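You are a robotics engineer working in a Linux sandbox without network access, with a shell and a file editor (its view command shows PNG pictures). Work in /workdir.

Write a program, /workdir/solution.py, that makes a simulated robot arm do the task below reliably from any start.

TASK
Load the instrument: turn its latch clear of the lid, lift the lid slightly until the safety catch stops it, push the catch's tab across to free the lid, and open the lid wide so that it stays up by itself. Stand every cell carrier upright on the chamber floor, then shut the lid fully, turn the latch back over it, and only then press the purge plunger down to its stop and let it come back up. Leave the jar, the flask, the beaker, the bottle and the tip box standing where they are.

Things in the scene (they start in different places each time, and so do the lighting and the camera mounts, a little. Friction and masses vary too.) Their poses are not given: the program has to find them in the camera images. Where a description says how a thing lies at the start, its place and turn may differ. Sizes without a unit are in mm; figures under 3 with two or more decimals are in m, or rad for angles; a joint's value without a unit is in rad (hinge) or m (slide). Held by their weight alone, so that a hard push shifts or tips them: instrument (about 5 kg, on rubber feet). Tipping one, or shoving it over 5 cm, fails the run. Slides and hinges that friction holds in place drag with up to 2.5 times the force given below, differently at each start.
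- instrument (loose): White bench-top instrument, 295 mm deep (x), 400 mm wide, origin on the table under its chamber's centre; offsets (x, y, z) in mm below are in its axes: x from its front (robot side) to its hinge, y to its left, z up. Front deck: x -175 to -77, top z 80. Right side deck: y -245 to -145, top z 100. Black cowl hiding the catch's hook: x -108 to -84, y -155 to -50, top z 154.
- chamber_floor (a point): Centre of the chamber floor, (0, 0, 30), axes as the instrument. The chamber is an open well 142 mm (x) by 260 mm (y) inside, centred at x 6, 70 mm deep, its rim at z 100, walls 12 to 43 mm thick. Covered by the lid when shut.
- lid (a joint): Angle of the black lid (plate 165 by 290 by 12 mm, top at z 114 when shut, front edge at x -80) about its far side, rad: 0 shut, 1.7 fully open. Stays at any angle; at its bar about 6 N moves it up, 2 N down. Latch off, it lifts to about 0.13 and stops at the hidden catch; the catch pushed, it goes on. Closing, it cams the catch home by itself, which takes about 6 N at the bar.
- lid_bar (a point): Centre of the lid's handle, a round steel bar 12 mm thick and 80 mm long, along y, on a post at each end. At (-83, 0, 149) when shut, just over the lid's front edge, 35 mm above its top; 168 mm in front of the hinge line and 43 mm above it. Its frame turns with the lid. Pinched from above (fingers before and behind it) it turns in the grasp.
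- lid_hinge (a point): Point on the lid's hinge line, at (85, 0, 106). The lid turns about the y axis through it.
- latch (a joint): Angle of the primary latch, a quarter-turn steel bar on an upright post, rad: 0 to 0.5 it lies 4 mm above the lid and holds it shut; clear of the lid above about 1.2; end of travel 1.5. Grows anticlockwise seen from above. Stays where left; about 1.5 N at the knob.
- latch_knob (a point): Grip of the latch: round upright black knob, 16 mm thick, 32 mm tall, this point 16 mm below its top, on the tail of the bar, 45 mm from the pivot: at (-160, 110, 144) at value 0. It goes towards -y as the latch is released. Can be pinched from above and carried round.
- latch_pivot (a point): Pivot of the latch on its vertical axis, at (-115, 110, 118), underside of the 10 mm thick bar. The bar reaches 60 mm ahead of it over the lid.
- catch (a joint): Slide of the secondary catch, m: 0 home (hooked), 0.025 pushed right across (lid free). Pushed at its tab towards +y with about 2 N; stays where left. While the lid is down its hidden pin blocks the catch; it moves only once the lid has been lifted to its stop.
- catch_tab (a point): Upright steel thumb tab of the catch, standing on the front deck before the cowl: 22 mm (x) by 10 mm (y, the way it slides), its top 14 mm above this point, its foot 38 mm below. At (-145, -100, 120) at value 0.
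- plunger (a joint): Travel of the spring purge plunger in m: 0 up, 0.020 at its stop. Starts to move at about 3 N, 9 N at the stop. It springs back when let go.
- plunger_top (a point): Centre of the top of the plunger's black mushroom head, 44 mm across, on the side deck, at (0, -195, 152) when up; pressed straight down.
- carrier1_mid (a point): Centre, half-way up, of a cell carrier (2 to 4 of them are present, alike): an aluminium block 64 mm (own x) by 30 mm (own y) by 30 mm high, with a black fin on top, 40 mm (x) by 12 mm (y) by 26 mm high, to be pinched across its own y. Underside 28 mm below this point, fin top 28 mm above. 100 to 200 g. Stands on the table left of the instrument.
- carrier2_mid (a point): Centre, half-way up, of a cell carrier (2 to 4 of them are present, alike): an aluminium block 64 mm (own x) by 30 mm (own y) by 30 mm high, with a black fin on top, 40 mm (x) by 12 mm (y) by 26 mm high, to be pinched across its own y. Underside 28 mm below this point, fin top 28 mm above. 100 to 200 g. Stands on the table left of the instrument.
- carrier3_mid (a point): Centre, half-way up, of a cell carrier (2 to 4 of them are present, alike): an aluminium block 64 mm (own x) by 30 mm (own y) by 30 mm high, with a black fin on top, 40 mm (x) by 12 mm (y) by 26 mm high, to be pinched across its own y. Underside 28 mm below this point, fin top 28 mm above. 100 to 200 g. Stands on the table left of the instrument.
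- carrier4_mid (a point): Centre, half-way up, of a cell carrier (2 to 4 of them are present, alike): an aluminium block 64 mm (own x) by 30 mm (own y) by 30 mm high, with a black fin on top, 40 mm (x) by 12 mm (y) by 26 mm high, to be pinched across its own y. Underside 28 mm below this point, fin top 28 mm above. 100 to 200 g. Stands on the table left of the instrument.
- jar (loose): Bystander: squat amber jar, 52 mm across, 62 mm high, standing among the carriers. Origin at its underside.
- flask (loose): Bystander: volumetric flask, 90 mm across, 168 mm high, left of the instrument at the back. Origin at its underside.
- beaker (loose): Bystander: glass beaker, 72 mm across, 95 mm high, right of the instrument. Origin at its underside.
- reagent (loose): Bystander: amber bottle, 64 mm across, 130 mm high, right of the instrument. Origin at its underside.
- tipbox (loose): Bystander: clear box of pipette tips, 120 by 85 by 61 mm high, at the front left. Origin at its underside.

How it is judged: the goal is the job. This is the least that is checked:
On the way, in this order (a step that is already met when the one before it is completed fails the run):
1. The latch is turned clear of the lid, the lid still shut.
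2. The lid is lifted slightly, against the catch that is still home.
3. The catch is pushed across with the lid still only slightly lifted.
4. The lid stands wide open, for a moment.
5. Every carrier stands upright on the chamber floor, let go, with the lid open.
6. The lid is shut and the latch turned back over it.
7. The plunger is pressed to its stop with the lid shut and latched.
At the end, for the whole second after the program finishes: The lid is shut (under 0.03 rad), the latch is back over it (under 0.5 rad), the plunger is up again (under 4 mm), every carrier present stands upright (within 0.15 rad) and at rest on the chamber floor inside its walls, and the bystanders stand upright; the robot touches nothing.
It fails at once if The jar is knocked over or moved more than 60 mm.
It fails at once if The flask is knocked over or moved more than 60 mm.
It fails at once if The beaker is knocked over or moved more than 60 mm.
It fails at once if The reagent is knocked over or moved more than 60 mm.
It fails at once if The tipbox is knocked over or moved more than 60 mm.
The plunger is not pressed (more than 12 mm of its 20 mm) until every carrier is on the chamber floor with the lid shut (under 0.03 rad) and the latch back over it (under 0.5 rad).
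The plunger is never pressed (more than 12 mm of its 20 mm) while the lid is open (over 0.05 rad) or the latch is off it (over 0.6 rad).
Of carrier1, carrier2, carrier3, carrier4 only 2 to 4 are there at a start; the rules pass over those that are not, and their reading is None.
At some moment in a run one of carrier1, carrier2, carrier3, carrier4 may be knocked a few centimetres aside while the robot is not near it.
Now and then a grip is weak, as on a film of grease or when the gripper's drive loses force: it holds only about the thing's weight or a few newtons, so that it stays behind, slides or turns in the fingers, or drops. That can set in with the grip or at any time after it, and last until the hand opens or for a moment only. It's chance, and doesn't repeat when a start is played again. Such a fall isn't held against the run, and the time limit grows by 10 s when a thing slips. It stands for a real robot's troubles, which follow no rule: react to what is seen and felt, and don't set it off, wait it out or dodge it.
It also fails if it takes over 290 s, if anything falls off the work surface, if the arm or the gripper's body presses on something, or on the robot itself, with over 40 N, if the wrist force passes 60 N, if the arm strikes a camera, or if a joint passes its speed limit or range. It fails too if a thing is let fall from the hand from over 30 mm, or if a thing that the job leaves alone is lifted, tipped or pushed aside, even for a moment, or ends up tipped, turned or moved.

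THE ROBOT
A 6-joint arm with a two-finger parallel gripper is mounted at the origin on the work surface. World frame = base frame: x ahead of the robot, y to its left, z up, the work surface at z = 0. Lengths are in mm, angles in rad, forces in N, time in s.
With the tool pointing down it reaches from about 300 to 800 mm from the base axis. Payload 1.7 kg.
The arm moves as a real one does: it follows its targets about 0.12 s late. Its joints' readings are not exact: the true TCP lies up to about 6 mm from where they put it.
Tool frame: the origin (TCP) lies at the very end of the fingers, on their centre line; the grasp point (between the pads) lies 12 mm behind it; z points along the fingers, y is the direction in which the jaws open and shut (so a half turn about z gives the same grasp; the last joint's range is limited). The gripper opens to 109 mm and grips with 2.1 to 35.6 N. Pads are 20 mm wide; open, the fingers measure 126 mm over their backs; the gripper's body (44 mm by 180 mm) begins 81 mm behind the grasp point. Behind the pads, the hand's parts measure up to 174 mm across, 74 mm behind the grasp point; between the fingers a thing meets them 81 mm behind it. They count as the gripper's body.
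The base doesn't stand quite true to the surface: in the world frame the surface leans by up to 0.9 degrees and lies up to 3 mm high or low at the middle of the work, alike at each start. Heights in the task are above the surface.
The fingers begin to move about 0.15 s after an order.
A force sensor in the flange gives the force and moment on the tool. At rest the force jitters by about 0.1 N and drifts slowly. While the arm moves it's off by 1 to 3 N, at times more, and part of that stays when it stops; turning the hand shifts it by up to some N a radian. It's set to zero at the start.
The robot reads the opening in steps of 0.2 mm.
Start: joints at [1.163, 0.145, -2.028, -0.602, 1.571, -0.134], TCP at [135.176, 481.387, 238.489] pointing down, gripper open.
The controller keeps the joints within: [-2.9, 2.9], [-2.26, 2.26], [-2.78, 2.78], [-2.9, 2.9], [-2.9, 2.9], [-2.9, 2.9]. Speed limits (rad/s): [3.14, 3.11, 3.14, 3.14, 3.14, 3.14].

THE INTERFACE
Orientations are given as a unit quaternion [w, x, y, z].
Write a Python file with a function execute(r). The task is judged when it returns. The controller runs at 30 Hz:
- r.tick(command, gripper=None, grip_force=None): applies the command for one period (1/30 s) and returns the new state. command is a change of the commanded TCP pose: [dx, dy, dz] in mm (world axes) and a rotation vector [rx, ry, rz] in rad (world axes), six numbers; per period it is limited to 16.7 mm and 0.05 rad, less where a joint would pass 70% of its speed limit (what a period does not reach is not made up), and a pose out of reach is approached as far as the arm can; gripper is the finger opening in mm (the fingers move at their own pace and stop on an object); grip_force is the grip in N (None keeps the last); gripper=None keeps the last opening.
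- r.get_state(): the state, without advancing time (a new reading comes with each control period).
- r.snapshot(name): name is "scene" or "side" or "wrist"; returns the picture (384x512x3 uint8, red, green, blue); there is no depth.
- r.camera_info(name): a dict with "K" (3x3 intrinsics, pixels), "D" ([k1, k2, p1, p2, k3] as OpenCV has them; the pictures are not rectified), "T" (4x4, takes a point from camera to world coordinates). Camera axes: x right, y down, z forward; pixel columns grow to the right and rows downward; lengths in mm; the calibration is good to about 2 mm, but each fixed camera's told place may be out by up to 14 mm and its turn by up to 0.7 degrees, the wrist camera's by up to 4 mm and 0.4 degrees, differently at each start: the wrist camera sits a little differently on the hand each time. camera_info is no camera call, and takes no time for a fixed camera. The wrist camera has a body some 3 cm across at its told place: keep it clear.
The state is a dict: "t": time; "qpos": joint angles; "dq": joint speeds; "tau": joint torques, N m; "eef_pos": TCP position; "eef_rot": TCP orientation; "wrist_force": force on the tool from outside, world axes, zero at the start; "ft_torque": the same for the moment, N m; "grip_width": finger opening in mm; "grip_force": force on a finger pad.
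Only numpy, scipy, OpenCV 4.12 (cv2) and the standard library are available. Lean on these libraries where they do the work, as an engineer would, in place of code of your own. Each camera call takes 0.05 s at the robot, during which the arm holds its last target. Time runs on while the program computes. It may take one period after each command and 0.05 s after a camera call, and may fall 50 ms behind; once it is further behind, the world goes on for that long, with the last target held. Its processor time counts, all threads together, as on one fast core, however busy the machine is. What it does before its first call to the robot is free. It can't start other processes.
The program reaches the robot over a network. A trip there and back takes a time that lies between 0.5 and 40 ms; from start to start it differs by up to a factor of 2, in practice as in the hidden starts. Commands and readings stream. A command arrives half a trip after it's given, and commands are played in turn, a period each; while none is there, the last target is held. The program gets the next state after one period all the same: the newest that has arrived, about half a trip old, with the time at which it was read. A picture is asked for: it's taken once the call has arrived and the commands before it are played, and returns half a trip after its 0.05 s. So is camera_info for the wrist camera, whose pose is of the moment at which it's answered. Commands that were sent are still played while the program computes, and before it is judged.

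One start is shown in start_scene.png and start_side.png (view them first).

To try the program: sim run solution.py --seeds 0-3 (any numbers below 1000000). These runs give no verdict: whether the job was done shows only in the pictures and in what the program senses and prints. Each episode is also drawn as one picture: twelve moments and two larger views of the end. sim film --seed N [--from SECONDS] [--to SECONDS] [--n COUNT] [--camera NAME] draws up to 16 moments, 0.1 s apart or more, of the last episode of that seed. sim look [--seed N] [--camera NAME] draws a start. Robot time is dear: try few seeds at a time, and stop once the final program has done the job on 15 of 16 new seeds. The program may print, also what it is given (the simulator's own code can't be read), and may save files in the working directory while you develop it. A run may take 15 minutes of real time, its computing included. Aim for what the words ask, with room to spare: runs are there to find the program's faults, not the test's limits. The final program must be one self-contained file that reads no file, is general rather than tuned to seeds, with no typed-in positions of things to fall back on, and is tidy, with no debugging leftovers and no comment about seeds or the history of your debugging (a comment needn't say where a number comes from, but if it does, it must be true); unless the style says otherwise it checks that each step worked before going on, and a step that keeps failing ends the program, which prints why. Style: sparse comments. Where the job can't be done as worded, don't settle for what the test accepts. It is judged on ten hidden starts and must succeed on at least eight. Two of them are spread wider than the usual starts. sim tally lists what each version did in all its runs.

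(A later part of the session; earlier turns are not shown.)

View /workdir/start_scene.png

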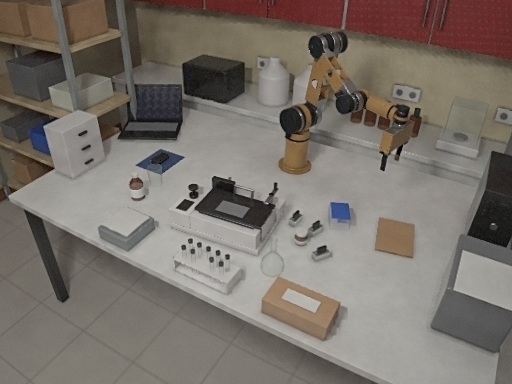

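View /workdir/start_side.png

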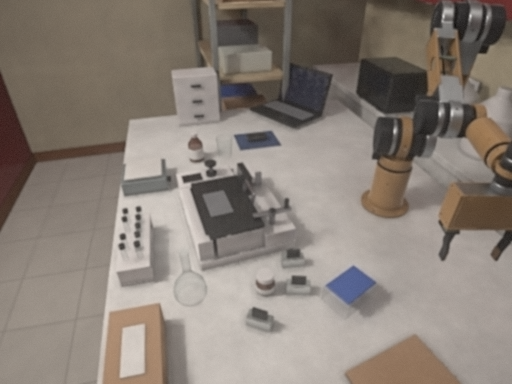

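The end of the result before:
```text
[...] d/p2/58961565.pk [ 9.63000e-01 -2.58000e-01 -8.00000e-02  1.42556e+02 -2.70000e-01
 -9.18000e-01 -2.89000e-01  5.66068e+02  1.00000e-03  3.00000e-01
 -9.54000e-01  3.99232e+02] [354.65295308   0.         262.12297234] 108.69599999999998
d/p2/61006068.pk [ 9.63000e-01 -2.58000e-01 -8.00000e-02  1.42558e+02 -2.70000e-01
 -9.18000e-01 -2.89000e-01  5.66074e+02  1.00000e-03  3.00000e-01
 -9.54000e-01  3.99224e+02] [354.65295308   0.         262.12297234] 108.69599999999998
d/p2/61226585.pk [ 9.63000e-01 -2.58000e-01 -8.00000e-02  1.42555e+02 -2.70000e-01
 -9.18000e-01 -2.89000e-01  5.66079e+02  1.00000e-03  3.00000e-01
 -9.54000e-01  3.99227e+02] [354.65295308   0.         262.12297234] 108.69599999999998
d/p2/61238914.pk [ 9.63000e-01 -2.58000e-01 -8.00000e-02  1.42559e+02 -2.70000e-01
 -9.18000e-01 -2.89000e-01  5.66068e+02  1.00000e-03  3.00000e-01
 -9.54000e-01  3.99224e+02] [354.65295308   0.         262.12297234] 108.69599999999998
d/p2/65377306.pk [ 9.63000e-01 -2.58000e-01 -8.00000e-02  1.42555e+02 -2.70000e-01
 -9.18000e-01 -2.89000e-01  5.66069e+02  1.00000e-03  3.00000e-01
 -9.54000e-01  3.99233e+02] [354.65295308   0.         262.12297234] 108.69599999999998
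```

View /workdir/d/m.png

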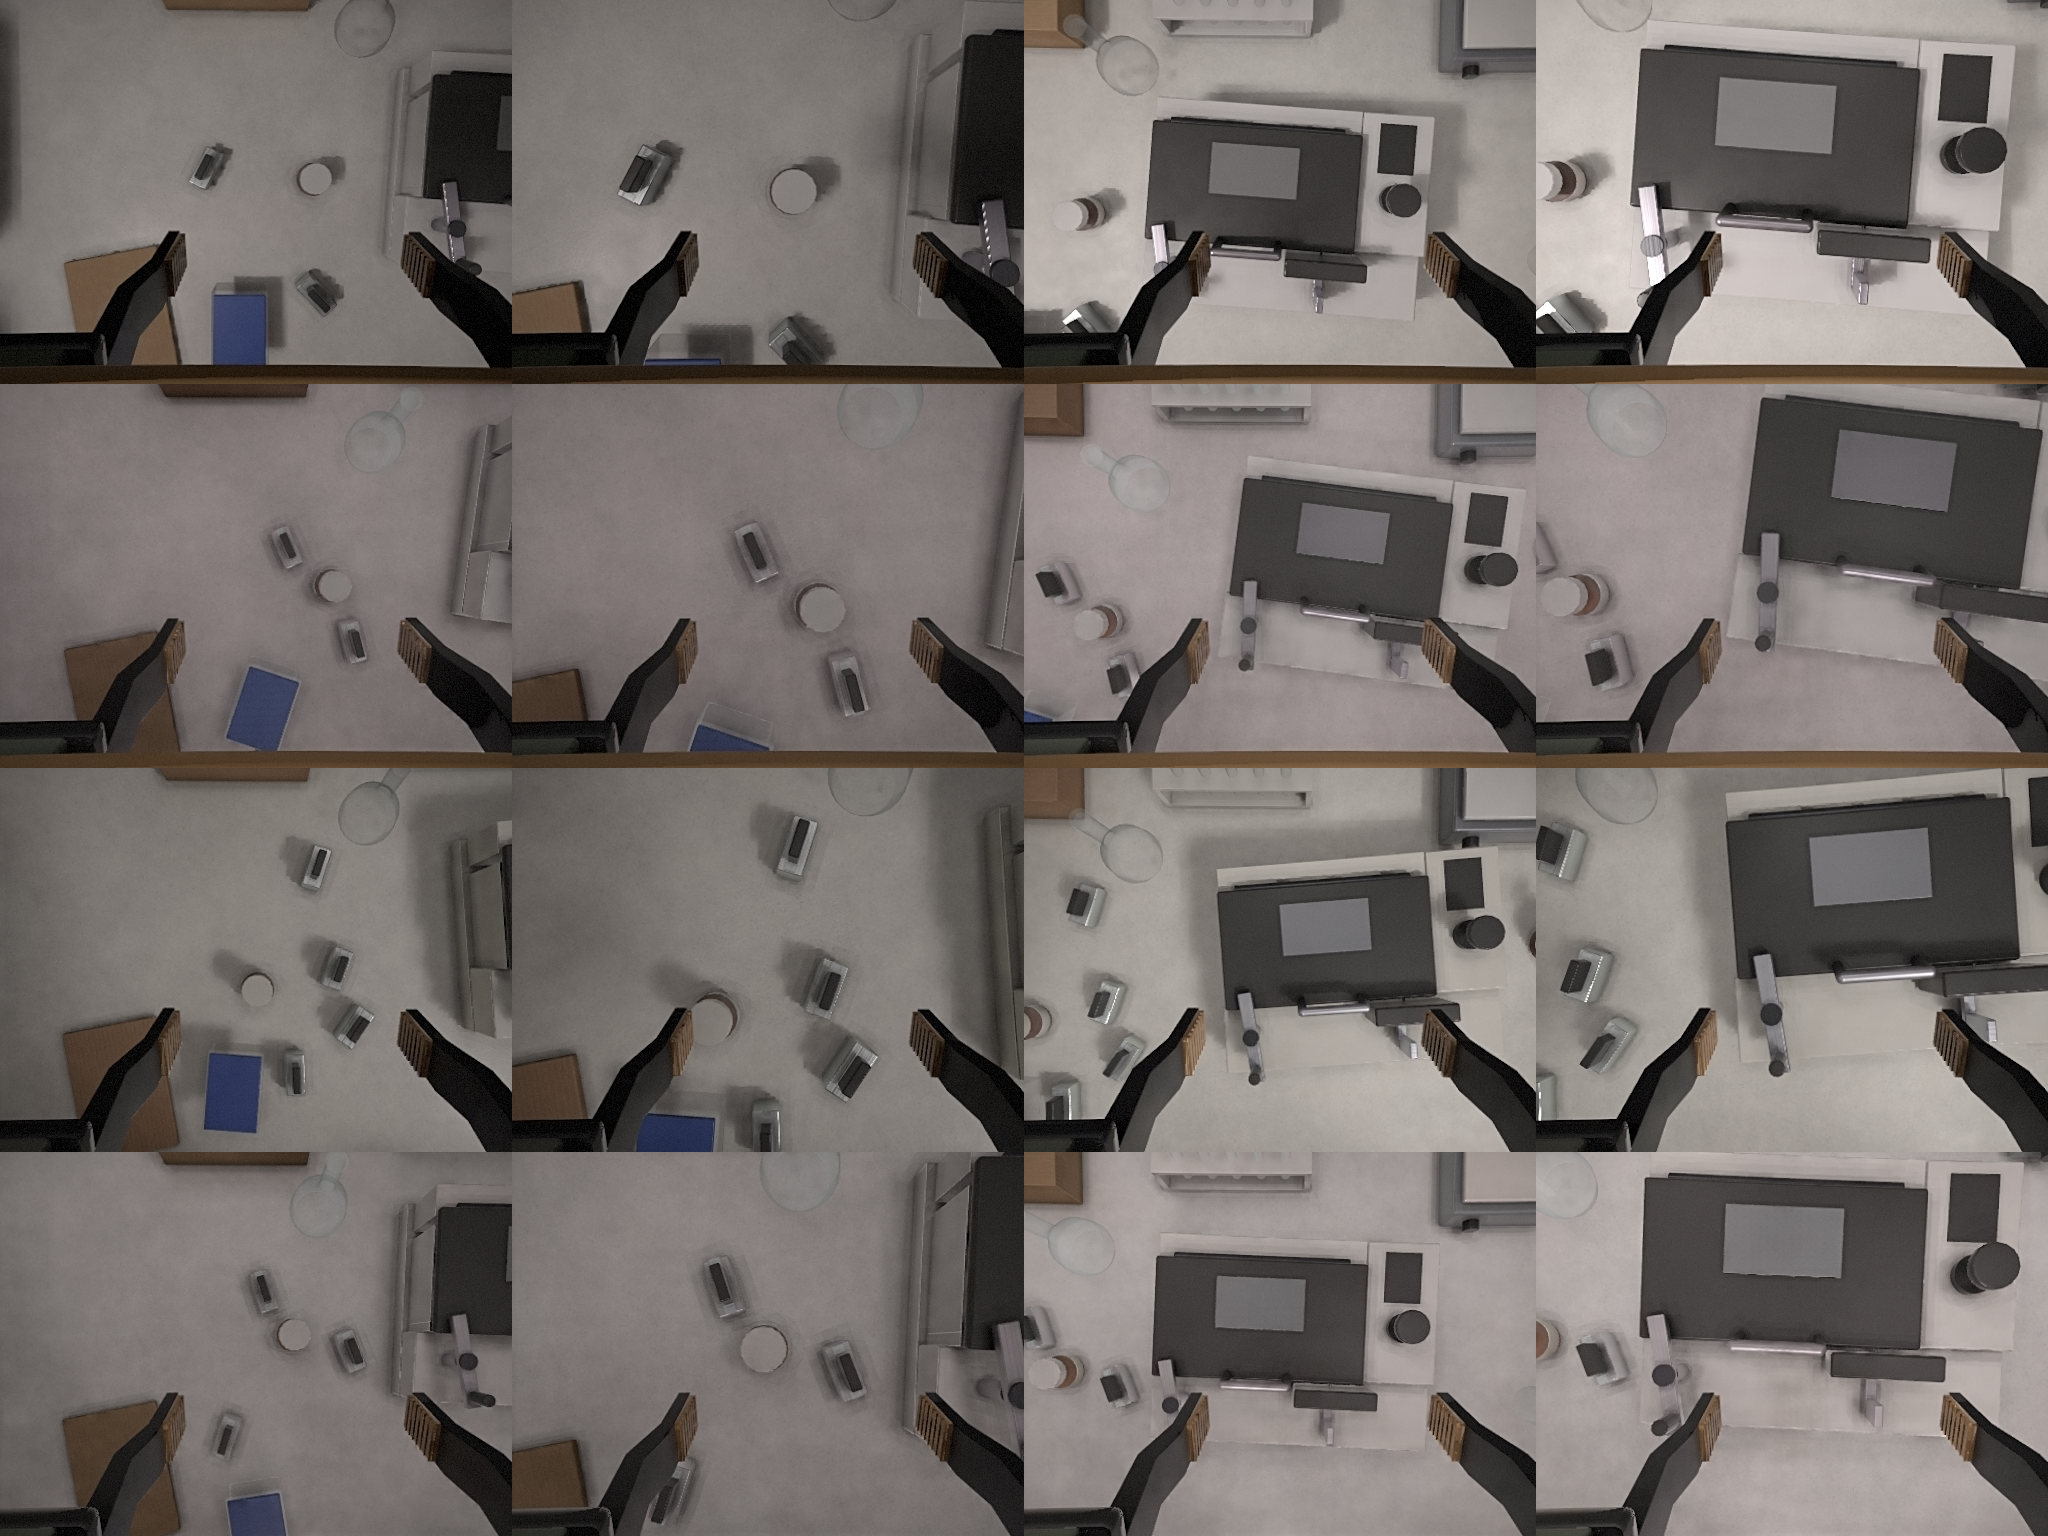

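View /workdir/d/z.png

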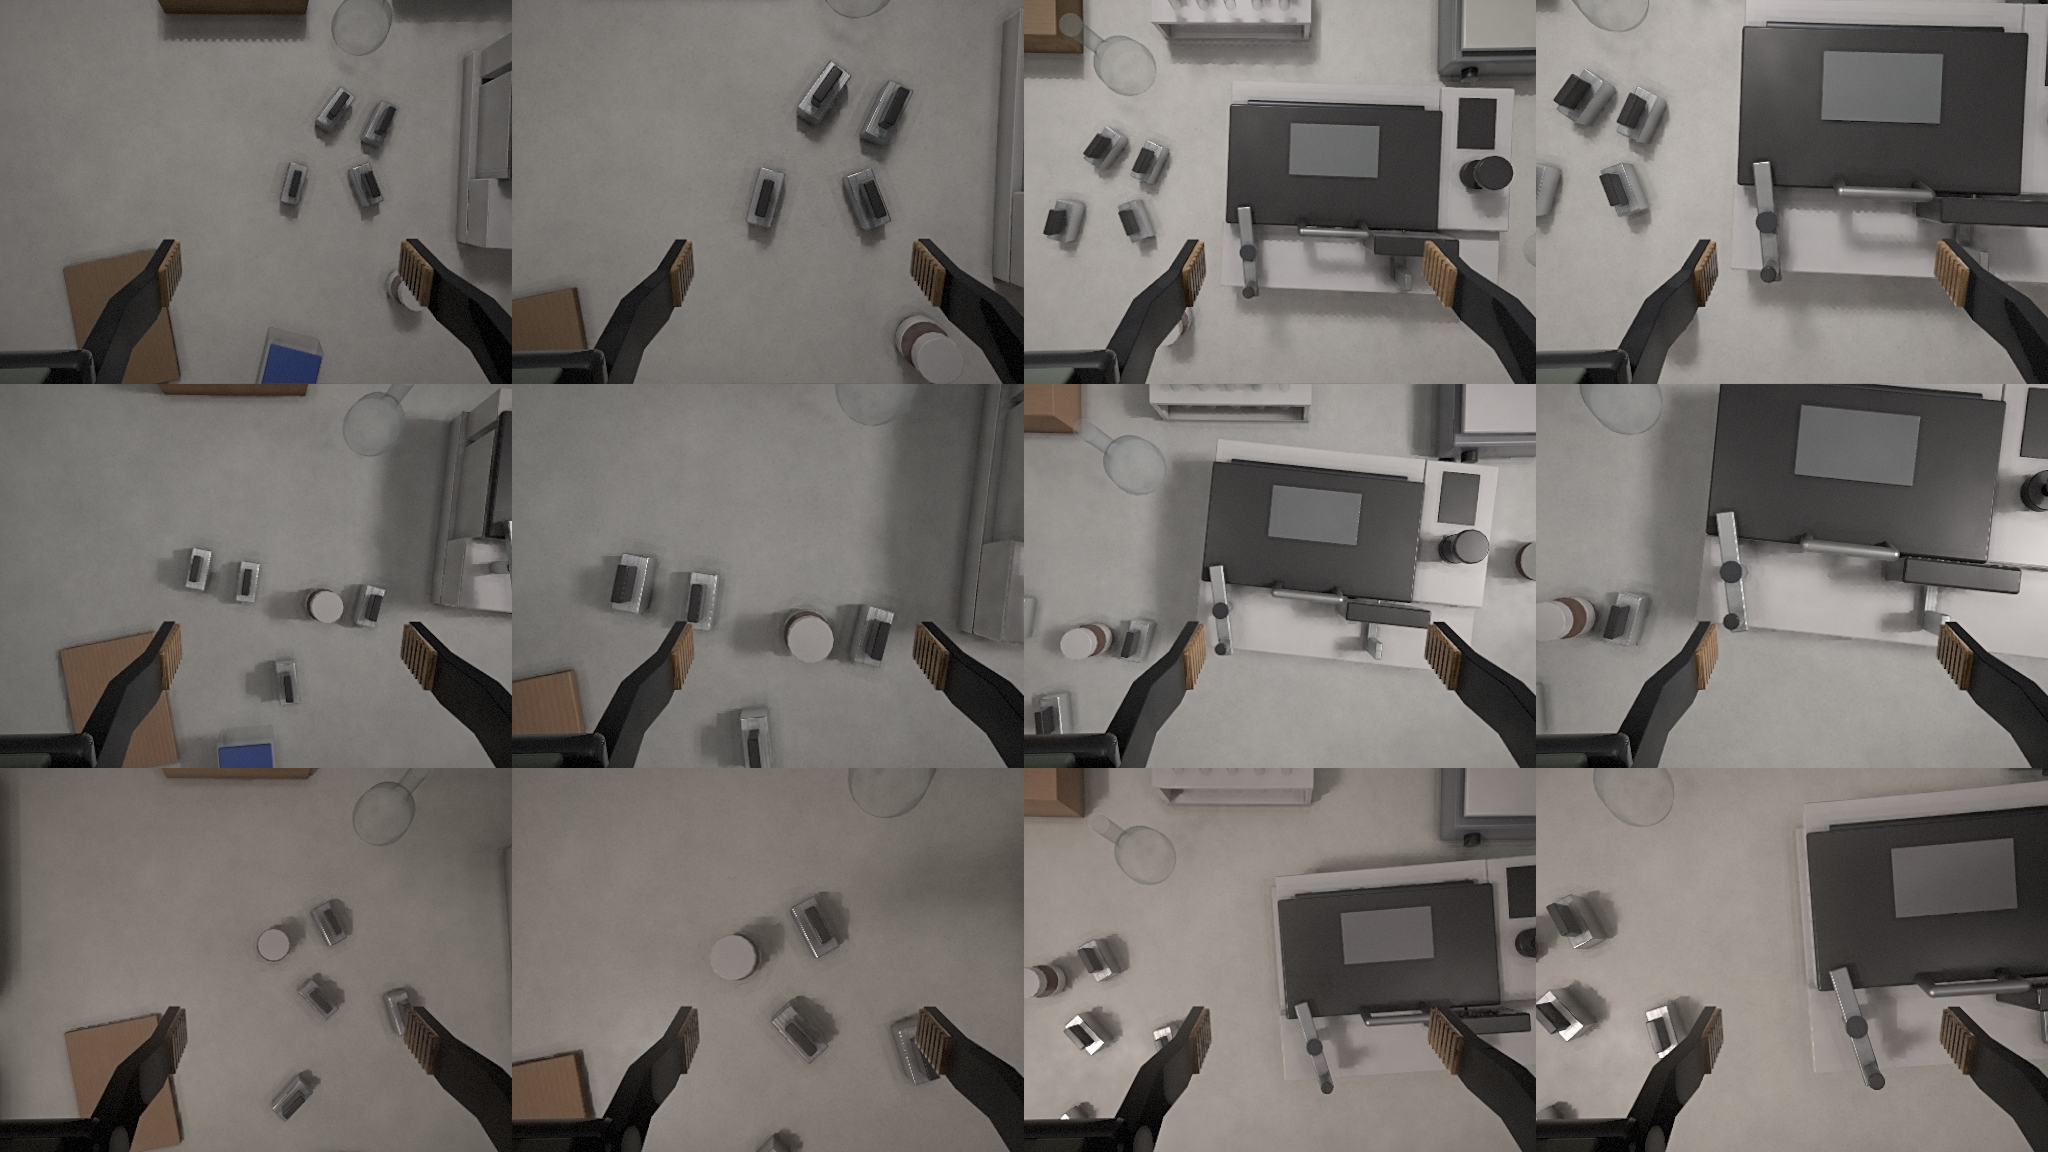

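```bash
cd /workdir; cat > a_head.py <<'E'
"""Load the instrument: unlatch, free the catch, open, load the carriers, shut, latch, purge.

Units are mm, rad, N and s. Poses are 4x4 matrices.
"""
import itertools

import cv2
import numpy as np
from scipy.ndimage import map_coordinates
from scipy.optimize import least_squares
from scipy.spatial.transform import Rotation

cv2.setNumThreads(1)


class Failure(Exception):
    pass


# ---------------------------------------------------------------- geometry

def frame(xyz=(0, 0, 0), rotvec=(0, 0, 0)):
    T = np.eye(4)
    T[:3, :3] = cv2.Rodrigues(np.array(rotvec, float))[0]
    T[:3, 3] = xyz
    return T


def apply(T, points):
    return np.asarray(points, float) @ T[:3, :3].T + T[:3, 3]


inv = np.linalg.inv


def yaw_of(T):
    return np.arctan2(T[1, 0], T[0, 0])


def hand(xyz, heading=0.0, pitch=0.0, roll=0.0):
    """Tool pointing down, camera side towards `heading`; pitch swings the fingers that way."""
    return (frame(xyz, (0, 0, heading)) @ frame(rotvec=(0, -pitch, 0))
            @ frame(rotvec=(np.pi + roll, 0, 0)))


def corners(box):
    return np.array(list(itertools.product(*box)), float)


def finger_boxes(width):
    boxes = []
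    for side in (-1, 1):
        boxes.append(((-11, 11), sorted((side * width / 2, side * (width / 2 + 12))), (-86, 0)))
        boxes.append(((-14, 14), sorted((side * (width / 2 - 3), side * (width / 2 + 33))), (-93, -83)))
    return boxes


HINGE = np.array([85.0, 0, 106])
BAR = np.array([-83.0, 0, 149])
PIVOT = np.array([-115.0, 110, 0])
TAB = np.array([-145.0, -100, 120])
PLUNGER = np.array([0.0, -195, 152])
FLOOR = 30.0
CHAMBER = ((-65, 77), (-130, 130))
BLOCK = ((-32, 32), (-15, 15), (0, 30))
FIN = ((-20, 20), (-6, 6), (30, 56))
BODY = ((-22, 22), (-90, 90), (-170, -93))


def lid_frame(angle):
    return frame(HINGE, (0, angle, 0)) @ frame(-HINGE)


def latch_frame(angle):
    return frame(PIVOT, (0, 0, angle))

E
cat > b_vis.py <<'E'

# ---------------------------------------------------------------- edge models
# A row is: point, tangent, a point on the inner side, polarity (1 dark inside, -1 light, 0 either).

def line(a, b, inside, polarity, step=4.0):
    a, b = np.array(a, float), np.array(b, float)
    length = np.linalg.norm(b - a)
    n = max(2, int(length / step))
    points = a + np.outer((np.arange(n) + 1) / (n + 1), b - a)
    return np.c_[points, np.tile(np.r_[(b - a) / length, inside, polarity], (n, 1))]


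def rectangle(xs, ys, z, polarity, step=4.0):
    c = [(xs[0], ys[0], z), (xs[1], ys[0], z), (xs[1], ys[1], z), (xs[0], ys[1], z)]
    return np.vstack([line(c[i - 1], c[i], np.mean(c, 0), polarity, step) for i in range(4)])


def circle(centre, radius, polarity, n=24):
    a = np.arange(n) * 2 * np.pi / n
    c, s = np.cos(a), np.sin(a)
    return np.c_[centre + radius * np.c_[c, s, 0 * a], -s, c, 0 * a, np.tile(np.r_[centre, polarity], (n, 1))]


def box_edges(box, eye, polarity, step, creases=False):
    """Outline of a box as seen from `eye`, and on request the edges between its visible faces."""
    box = np.array(box, float)
    facing = np.c_[eye < box[:, 0], eye > box[:, 1]]
    rows = []
    for k, (i, j) in enumerate(((1, 2), (0, 2), (0, 1))):
        for si, sj in itertools.product((0, 1), repeat=2):
            faces = int(facing[i, si]) + int(facing[j, sj])
            if faces == 1 or (faces == 2 and creases):
                ends = np.zeros((2, 3))
                ends[:, i], ends[:, j], ends[:, k] = box[i, si], box[j, sj], box[k]
                ray = ends.mean(0) - eye
                seen = np.sqrt(max(1e-4, 1 - ray[k] ** 2 / (ray @ ray)))
                if seen > 0.2:
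                    rows.append(line(*ends, box.mean(1), polarity if faces == 1 else 0, step / seen))
    return np.vstack(rows)


def unhidden(edges, box, eye):
    ray = eye - edges[:, :3] + 1e-9
    t = (np.array(box, float)[None] - edges[:, :3, None]) / ray[:, :, None]
    near, far = t.min(2).max(1), t.max(2).min(1)
    return edges[(near > far) | (far < 2e-3)]


def moved(T, edges):
    return np.c_[apply(T, edges[:, :3]), edges[:, 3:6] @ T[:3, :3].T, apply(T, edges[:, 6:9]), edges[:, 9]]


LID_EDGES = np.vstack([
    line((-80, 145, 114), (85, 145, 114), (0, 0, 114), 1),
    line((-80, -145, 114), (85, -145, 114), (0, 0, 114), 1),
    line((-80, 50, 114), (-80, 90, 114), (0, 0, 114), 1),
    rectangle((-10, 60), (-60, 60), 114.5, -1)])
CASE_EDGES = np.vstack([
    rectangle((38, 102), (-219, -171), 101, 1),
    rectangle((-108, -84), (-155, -50), 154, 1, 6),
    circle(PLUNGER, 22, 1)])
LATCH_EDGES = np.vstack([
    line((14, 8, 128), (60, 8, 128), (0, 0, 128), 0, 3),
    line((14, -8, 128), (60, -8, 128), (0, 0, 128), 0, 3),
    line((60, -8, 128), (60, 8, 128), (0, 0, 128), 0, 3),
    line((-36, 8, 128), (-14, 8, 128), (0, 0, 128), 0, 3),
    line((-36, -8, 128), (-14, -8, 128), (0, 0, 128), 0, 3),
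    circle((-45, 0, 160), 8, 1, 20)])


def carrier_edges(T, eye):
    eye = apply(inv(T), eye)
    fin = unhidden(box_edges(FIN, eye, 1, 2.5), BLOCK, eye)
    block = unhidden(box_edges(BLOCK, eye, 0, 5, creases=True), FIN, eye)
    return np.vstack([fin, block])


# ---------------------------------------------------------------- pictures

class View:
    """One wrist picture with its camera pose."""

    def __init__(self, image, K, D, camera, tool, width):
        self.image, self.K, self.D = image, K, D
        self.camera, self.tool = camera, tool
        self.eye = camera[:3, 3]
        self.to_camera = inv(camera)
        gray = cv2.GaussianBlur(image.astype(np.float32).mean(2), (0, 0), 0.7)
        self.gray = gray / np.percentile(gray[::4, ::4], 70)
        self.gx = cv2.Sobel(self.gray, cv2.CV_32F, 1, 0, scale=1 / 8)
        self.gy = cv2.Sobel(self.gray, cv2.CV_32F, 0, 1, scale=1 / 8)
        free = np.ones(gray.shape, np.uint8)
        if width is not None:
            for box in finger_boxes(width):
                outline = cv2.convexHull(self.project(apply(tool, corners(box))).astype(np.int32))
                cv2.fillConvexPoly(free, outline, 0)
            free[360:] = 0
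        self.free = cv2.erode(free, np.ones((7, 7), np.uint8), borderValue=0)

    def project(self, points):
        p = apply(self.to_camera, points)
        xy = p[..., :2] / np.maximum(p[..., 2:], 1.0)
        r2 = np.minimum((xy ** 2).sum(-1, keepdims=True), 2.0)
        return xy * (1 + self.D[0] * r2 + self.D[1] * r2 ** 2) * np.diag(self.K)[:2] + self.K[:2, 2]

    def on_level(self, pixel, z, base):
        """Where a pixel's ray meets height z of the frame `base`, in that frame."""
        ray = cv2.undistortPoints(np.array(pixel, float).reshape(1, 1, 2), self.K, self.D)[0, 0]
        T = inv(base) @ self.camera
        d = T[:3, :3] @ np.r_[ray, 1]
        return T[:3, 3] + d * (z - T[2, 3]) / d[2]

    def sample(self, image, uv, order=1):
        return map_coordinates(image, [uv[..., 1], uv[..., 0]], order=order)

    def outline(self, edges):
        uv = self.project(edges[:, :3])
        t = self.project(edges[:, :3] + edges[:, 3:6]) - uv
        n = np.c_[-t[:, 1], t[:, 0]] / (np.linalg.norm(t, axis=1)[:, None] + 1e-9)
        outward = np.where((n * (uv - self.project(edges[:, 6:9]))).sum(1) < 0, -1, 1)
        return uv, n * outward[:, None]

    def response(self, uv, n, polarity):
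        """Edge strength across the normals, and how much of the gradient runs along the edge."""
        gx, gy = self.sample(self.gx, uv), self.sample(self.gy, uv)
        across = gx * n[..., 0] + gy * n[..., 1]
        across = np.where(polarity == 0, np.abs(across), across * polarity)
        return across, np.abs(gx * n[..., 1] - gy * n[..., 0])

    def score(self, edges, shifts=np.zeros((1, 2)), contrast=0.04):
        """Agreement (up to 1) of a model with the picture, for each pixel shift."""
        uv, n = self.outline(edges)
        uv = uv + shifts[:, None]
        across, along = self.response(uv, n, edges[:, 9])
        free = self.sample(self.free, uv, 0)
        agreement = (across - 0.5 * along) / np.sqrt(across ** 2 + along ** 2 + contrast ** 2)
        return (agreement * free).sum(1) / np.maximum(free.sum(1), 0.6 * len(edges))

    def match(self, edges, reach):
        """For each model point the nearest strong edge along its normal."""
        uv, n = self.outline(edges)
        s = np.arange(-reach - 0.5, reach + 0.6, 0.5)
        probes = uv[:, None] + s[:, None] * n[:, None]
        g, _ = self.response(probes, n[:, None], edges[:, 9:])
        peak = (g[:, 1:-1] >= g[:, :-2]) & (g[:, 1:-1] >= g[:, 2:])
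        k = np.argmax(peak * g[:, 1:-1] * np.exp(-0.7 * (s[1:-1] / reach) ** 2), 1) + 1
        i = np.arange(len(k))
        a, b, c = g[i, k - 1], g[i, k], g[i, k + 1]
        found = uv + n * (s[k] + np.clip(0.25 * (a - c) / np.minimum(a - 2 * b + c, -1e-6), -0.5, 0.5))[:, None]
        weight = np.clip(b / 0.05, 0, 1) * peak[i, k - 1] * self.sample(self.free, found, 0)
        return found, n, weight


def fit_edges(views, models, place, sigma, reaches):
    """Parameters p, with priors sigma, for which place(p, view) lays the models on the pictures' edges."""
    p = np.zeros(len(sigma))
    for reach in reaches:
        matches = [v.match(moved(place(p, v), m), reach) for v, m in zip(views, models)]

        def residuals(q):
            rows = [((v.project(apply(place(q, v), m[:, :3])) - found) * n).sum(1) * weight
                    for v, m, (found, n, weight) in zip(views, models, matches)]
            return np.concatenate(rows + [0.5 * q / sigma])

        p = least_squares(residuals, p, loss='cauchy', f_scale=0.25 * reach, x_scale=sigma, max_nfev=8).x
    return p


def pixel_grid(reach, step):
    s = np.arange(-reach, reach + 0.01, step)
    return np.array(list(itertools.product(s, s)))


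FINGER_EDGES = np.vstack(
    [line((8.5, s * 57.5, 0), (8.5, s * 61.5, 0), (0, s * 59, -20), 1, 0.5) for s in (-1, 1)]
    + [line((8.5, s * 62, -2), (8.5, s * 61, -28), (8.5, s * 57, -15), 1, 2) for s in (-1, 1)])


def camera_shift(views):
    """Error of the wrist camera's told place, in tool axes, from where the open fingers appear."""
    shifts = np.array(list(itertools.product(np.arange(-6, 6.1, 1.0), np.arange(-6, 6.1, 1.0), (-3, 0, 3))))
    start = max(shifts, key=lambda s: views[0].score(moved(views[0].tool @ frame(s), FINGER_EDGES), contrast=0.15)[0])
    p = fit_edges(views, [FINGER_EDGES] * len(views), lambda p, v: v.tool @ frame(start + p),
                  np.full(3, 5.0), (4, 2, 1.5))
    return -(start + p)


def spot_instrument(view):
    """Rough pose of the shut instrument, by matching its lid in a plan view."""
    cell, half = 3.0, 150
    centre = view.on_level(view.K[:2, 2], 114, np.eye(4))
    s = np.arange(-half, half) * cell
    grid = centre + np.stack(np.meshgrid(s, s, [0], indexing='ij'), -1)[:, :, 0]
    uv = view.project(grid)
    plan = cv2.GaussianBlur(view.sample(view.gray, uv), (0, 0), 1.2)
    free = cv2.erode(view.sample(view.free, uv, 0), np.ones((7, 7), np.uint8))
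    g = np.dstack(np.gradient(plan))
    g *= (free / np.sqrt((g ** 2).sum(2) + 0.02 ** 2))[..., None]
    outline = np.vstack([rectangle((-80, 88), (-145, 145), 114, 1), LID_EDGES])
    best = (-np.inf, None)
    for yaw in np.arange(-0.9, 0.91, 0.04):
        e = moved(frame(rotvec=(0, 0, yaw)), outline)
        n = np.c_[-e[:, 4], e[:, 3]]
        n *= (np.sign((n * (e[:, :2] - e[:, 6:8])).sum(1)) * e[:, 9])[:, None]
        template = np.zeros((121, 121, 2), np.float32)
        ij = np.round(e[:, :2] / cell).astype(int) + 60
        template[ij[:, 0], ij[:, 1]] = n
        _, value, _, (j, i) = cv2.minMaxLoc(cv2.matchTemplate(g, template, cv2.TM_CCORR))
        if value > best[0]:
            best = (value, frame((*grid[i + 60, j + 60, :2], 0), (0, 0, yaw)))
    return best[1]


def fit_instrument(views, guess, reaches=(8, 4, 2, 1.5)):
    model = np.vstack([LID_EDGES, CASE_EDGES])

    def place(p, _=None):
        return guess @ frame(p[:3] + (0, 0, 114), p[3:]) @ frame((0, 0, -114))

    T = place(fit_edges(views, [model] * len(views), place, np.array([20, 20, 8, 0.004, 0.004, 0.1]), reaches))
    return T, min(v.score(moved(T, model))[0] for v in views)


def joint_angle(view, base, joint, edges, angles):
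    """The angle of a hinged part that best explains the picture, with its score."""
    scores = [view.score(moved(base @ joint(a), edges), pixel_grid(1, 1)).max() for a in angles]
    return angles[np.argmax(scores)], max(scores)


def fit_carrier(view, base, xy, level, reach=6, rest=np.eye(4)):
    """Best pose, in `base`, of a carrier resting at height `level` with its fin near xy."""
    fin = apply(rest, (0, 0, 46))
    shifts = pixel_grid(reach, reach / 4)
    best = (-np.inf, None, None)
    for yaw in np.arange(0, np.pi if rest[2, 2] > 0.9 else 2 * np.pi, np.pi / 18):
        T = frame((*xy, level), (0, 0, yaw)) @ frame((-fin[0], -fin[1], 0)) @ rest
        scores = view.score(moved(base @ T, carrier_edges(base @ T, view.eye)), shifts, 0.06)
        if scores.max() > best[0]:
            best = (scores.max(), T, shifts[scores.argmax()])
    _, T, shift = best
    centre = np.r_[xy, level + fin[2]]
    T = frame(view.on_level(view.project(apply(base, centre)) + shift, centre[2], base) - centre) @ T

    def place(p, _=None):
        return base @ frame(T[:3, 3] + (p[0], p[1], 0), (0, 0, p[2])) @ frame(-T[:3, 3]) @ T

    model = carrier_edges(base @ T, view.eye)
    found = place(fit_edges([view], [model], place, np.array([4, 4, 0.2]), (2.5, 1.5)))
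    return inv(base) @ found, view.score(moved(found, carrier_edges(found, view.eye)))[0]


def dark_spots(view, base, z):
    """Places, at height z, of colourless dark patches that are about as large as a fin."""
    scale = view.K[0, 0] / (apply(inv(base), view.eye)[2] - z)
    size = int(42 * scale) | 1
    smooth = cv2.GaussianBlur(view.gray, (0, 0), 1.6 * scale)
    smooth[view.free == 0] = 1.0
    ratio = smooth / cv2.morphologyEx(smooth, cv2.MORPH_CLOSE, np.ones((size, size), np.uint8))
    rgb = cv2.blur(view.image, (3, 3)).astype(np.float32)
    gray = (rgb.max(2) - rgb.min(2)) < 0.3 * rgb.max(2) + 3
    depth = cv2.GaussianBlur(((1 - ratio) * gray).astype(np.float32), (0, 0), 3.5 * scale)
    window = np.ones((int(16 * scale) | 1,) * 2, np.uint8)
    rows, cols = np.nonzero((depth == cv2.dilate(depth, window)) & (depth > 0.2))
    order = np.argsort(-depth[rows, cols])
    return [view.on_level((cols[k], rows[k]), z, base)[:2] for k in order], scale
E
cat > off.py <<'E'
import pickle,glob,time
exec(open('a_head.py').read()+open('b_vis.py').read())
np.set_printoptions(precision=3,suppress=True)
def toolT(s):
    T=np.eye(4);T[:3,:3]=Rotation.from_quat(s['eef_rot'],scalar_first=True).as_matrix();T[:3,3]=s['eef_pos'];return T
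def mk(x,shift=None):
    T=toolT(x['s']);C=x['info']['T']
    if shift is not None:C=T@frame(shift)@inv(T)@C
    return View(x['img'],x['info']['K'],x['info']['D'],C,T,None if shift is None else x['s']['grip_width'])
def draw(v,E,z=2):
    I=cv2.resize(v.image[:,:,::-1],None,fx=z,fy=z,interpolation=cv2.INTER_CUBIC)
    for e in E:
      for u in v.project(e[:,:3]):cv2.circle(I,tuple(np.round(((u+.5)*z-.5)*16).astype(int)),12,(0,0,255),-1,shift=4)
    return I
data=[pickle.load(open(f,'rb'))[1] for f in sorted(glob.glob('d/p2/*'))]
E
cat > t1.py <<'E'
exec(open('off.py').read())
out=[];fo=[]
for s in data:
    t=time.time();V=[mk(x) for x in s[2:5]];sh=camera_shift(V);t1=time.time()
    fo.append(draw(V[0],[moved(V[0].tool@frame(-sh),FINGER_EDGES)],5)[1100:1500].take(np.r_[650:1050,1950:2350],1))
    W=[mk(x,sh) for x in s[5:7]]
    T0=spot_instrument(W[0]);t2=time.time();T,sc=fit_instrument(W[:1],T0);T2,sc2=fit_instrument(W[1:],T)
    la=joint_angle(W[1],T2,latch_frame,LATCH_EDGES,np.arange(-.1,1.6,.02))
    print(sh,T0[:2,3],T[:3,3],T2[:3,3],Rotation.from_matrix(T2[:3,:3]).as_rotvec(),round(sc,2),round(sc2,2),la,np.diff([t,t1,t2,time.time()]))
    out.append(draw(W[1],[moved(T2,LID_EDGES),moved(T2,CASE_EDGES),moved(T2@latch_frame(la[0]),LATCH_EDGES)],3)[:1000])
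cv2.imwrite('d/m.png',np.vstack([out[0],out[3]]));cv2.imwrite('d/z.png',np.vstack([np.hstack(fo[i:i+2]) for i in (0,2,4)]))
E
python3 t1.py
```

View /workdir/d/m.png

View /workdir/d/z.png

```text
[-4.27   0.333  0.994] [570.853  10.248] [570.875   8.322  -5.172] [572.677   6.85   -5.096] [-0.045 -0.012 -0.075] 0.84 0.83 (np.float64(0.22000000000000006), np.float64(0.9098660903220633)) [0.116 0.273 0.077]
[-2.377  0.981  0.024] [ 602.399 -107.396] [ 604.259 -110.351   -4.748] [ 605.247 -110.431   -4.549] [-0.003 -0.019 -0.13 ] 0.8 0.85 (np.float64(0.08000000000000004), np.float64(0.7265443980334435)) [0.104 0.252 0.072]
[-0.6    2.647  4.244] [593.351 -91.057] [592.845 -93.019  -5.218] [593.846 -92.803  -4.15 ] [-0.003 -0.018  0.074] 0.79 0.89 (np.float64(0.10000000000000003), np.float64(0.8301323604300171)) [0.103 0.256 0.071]
[-1.566 -0.071  5.358] [601.739   1.666] [606.06    0.806  -5.121] [606.761   1.06   -5.027] [-0.009 -0.046 -0.036] 0.86 0.79 (np.float64(0.24000000000000007), np.float64(0.5126586803529993)) [0.105 0.256 0.078]
[-1.618  2.078  4.156] [601.332 -99.488] [ 605.15  -101.584   -4.681] [ 605.215 -101.627   -4.496] [-0.008 -0.018 -0.04 ] 0.85 0.84 (np.float64(0.12000000000000002), np.float64(0.8714893459866729)) [0.105 0.258 0.071]
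[-2.912  1.583  4.938] [624.342 -71.999] [628.721 -71.799  -3.74 ] [629.476 -72.646  -3.441] [ 0.005 -0.016 -0.104] 0.72 0.73 (np.float64(0.22000000000000006), np.float64(0.8034949679928908)) [0.1   0.247 0.075]
[-1.745 -0.443  3.466] [ 580.013 -171.966] [ 579.687 -172.96    -1.409] [ 579.371 -175.153    0.538] [-0.026 -0.011  0.073] 0.86 0.72 (np.float64(0.2600000000000001), np.float64(0.7551136237693841)) [0.106 0.256 0.074]
```

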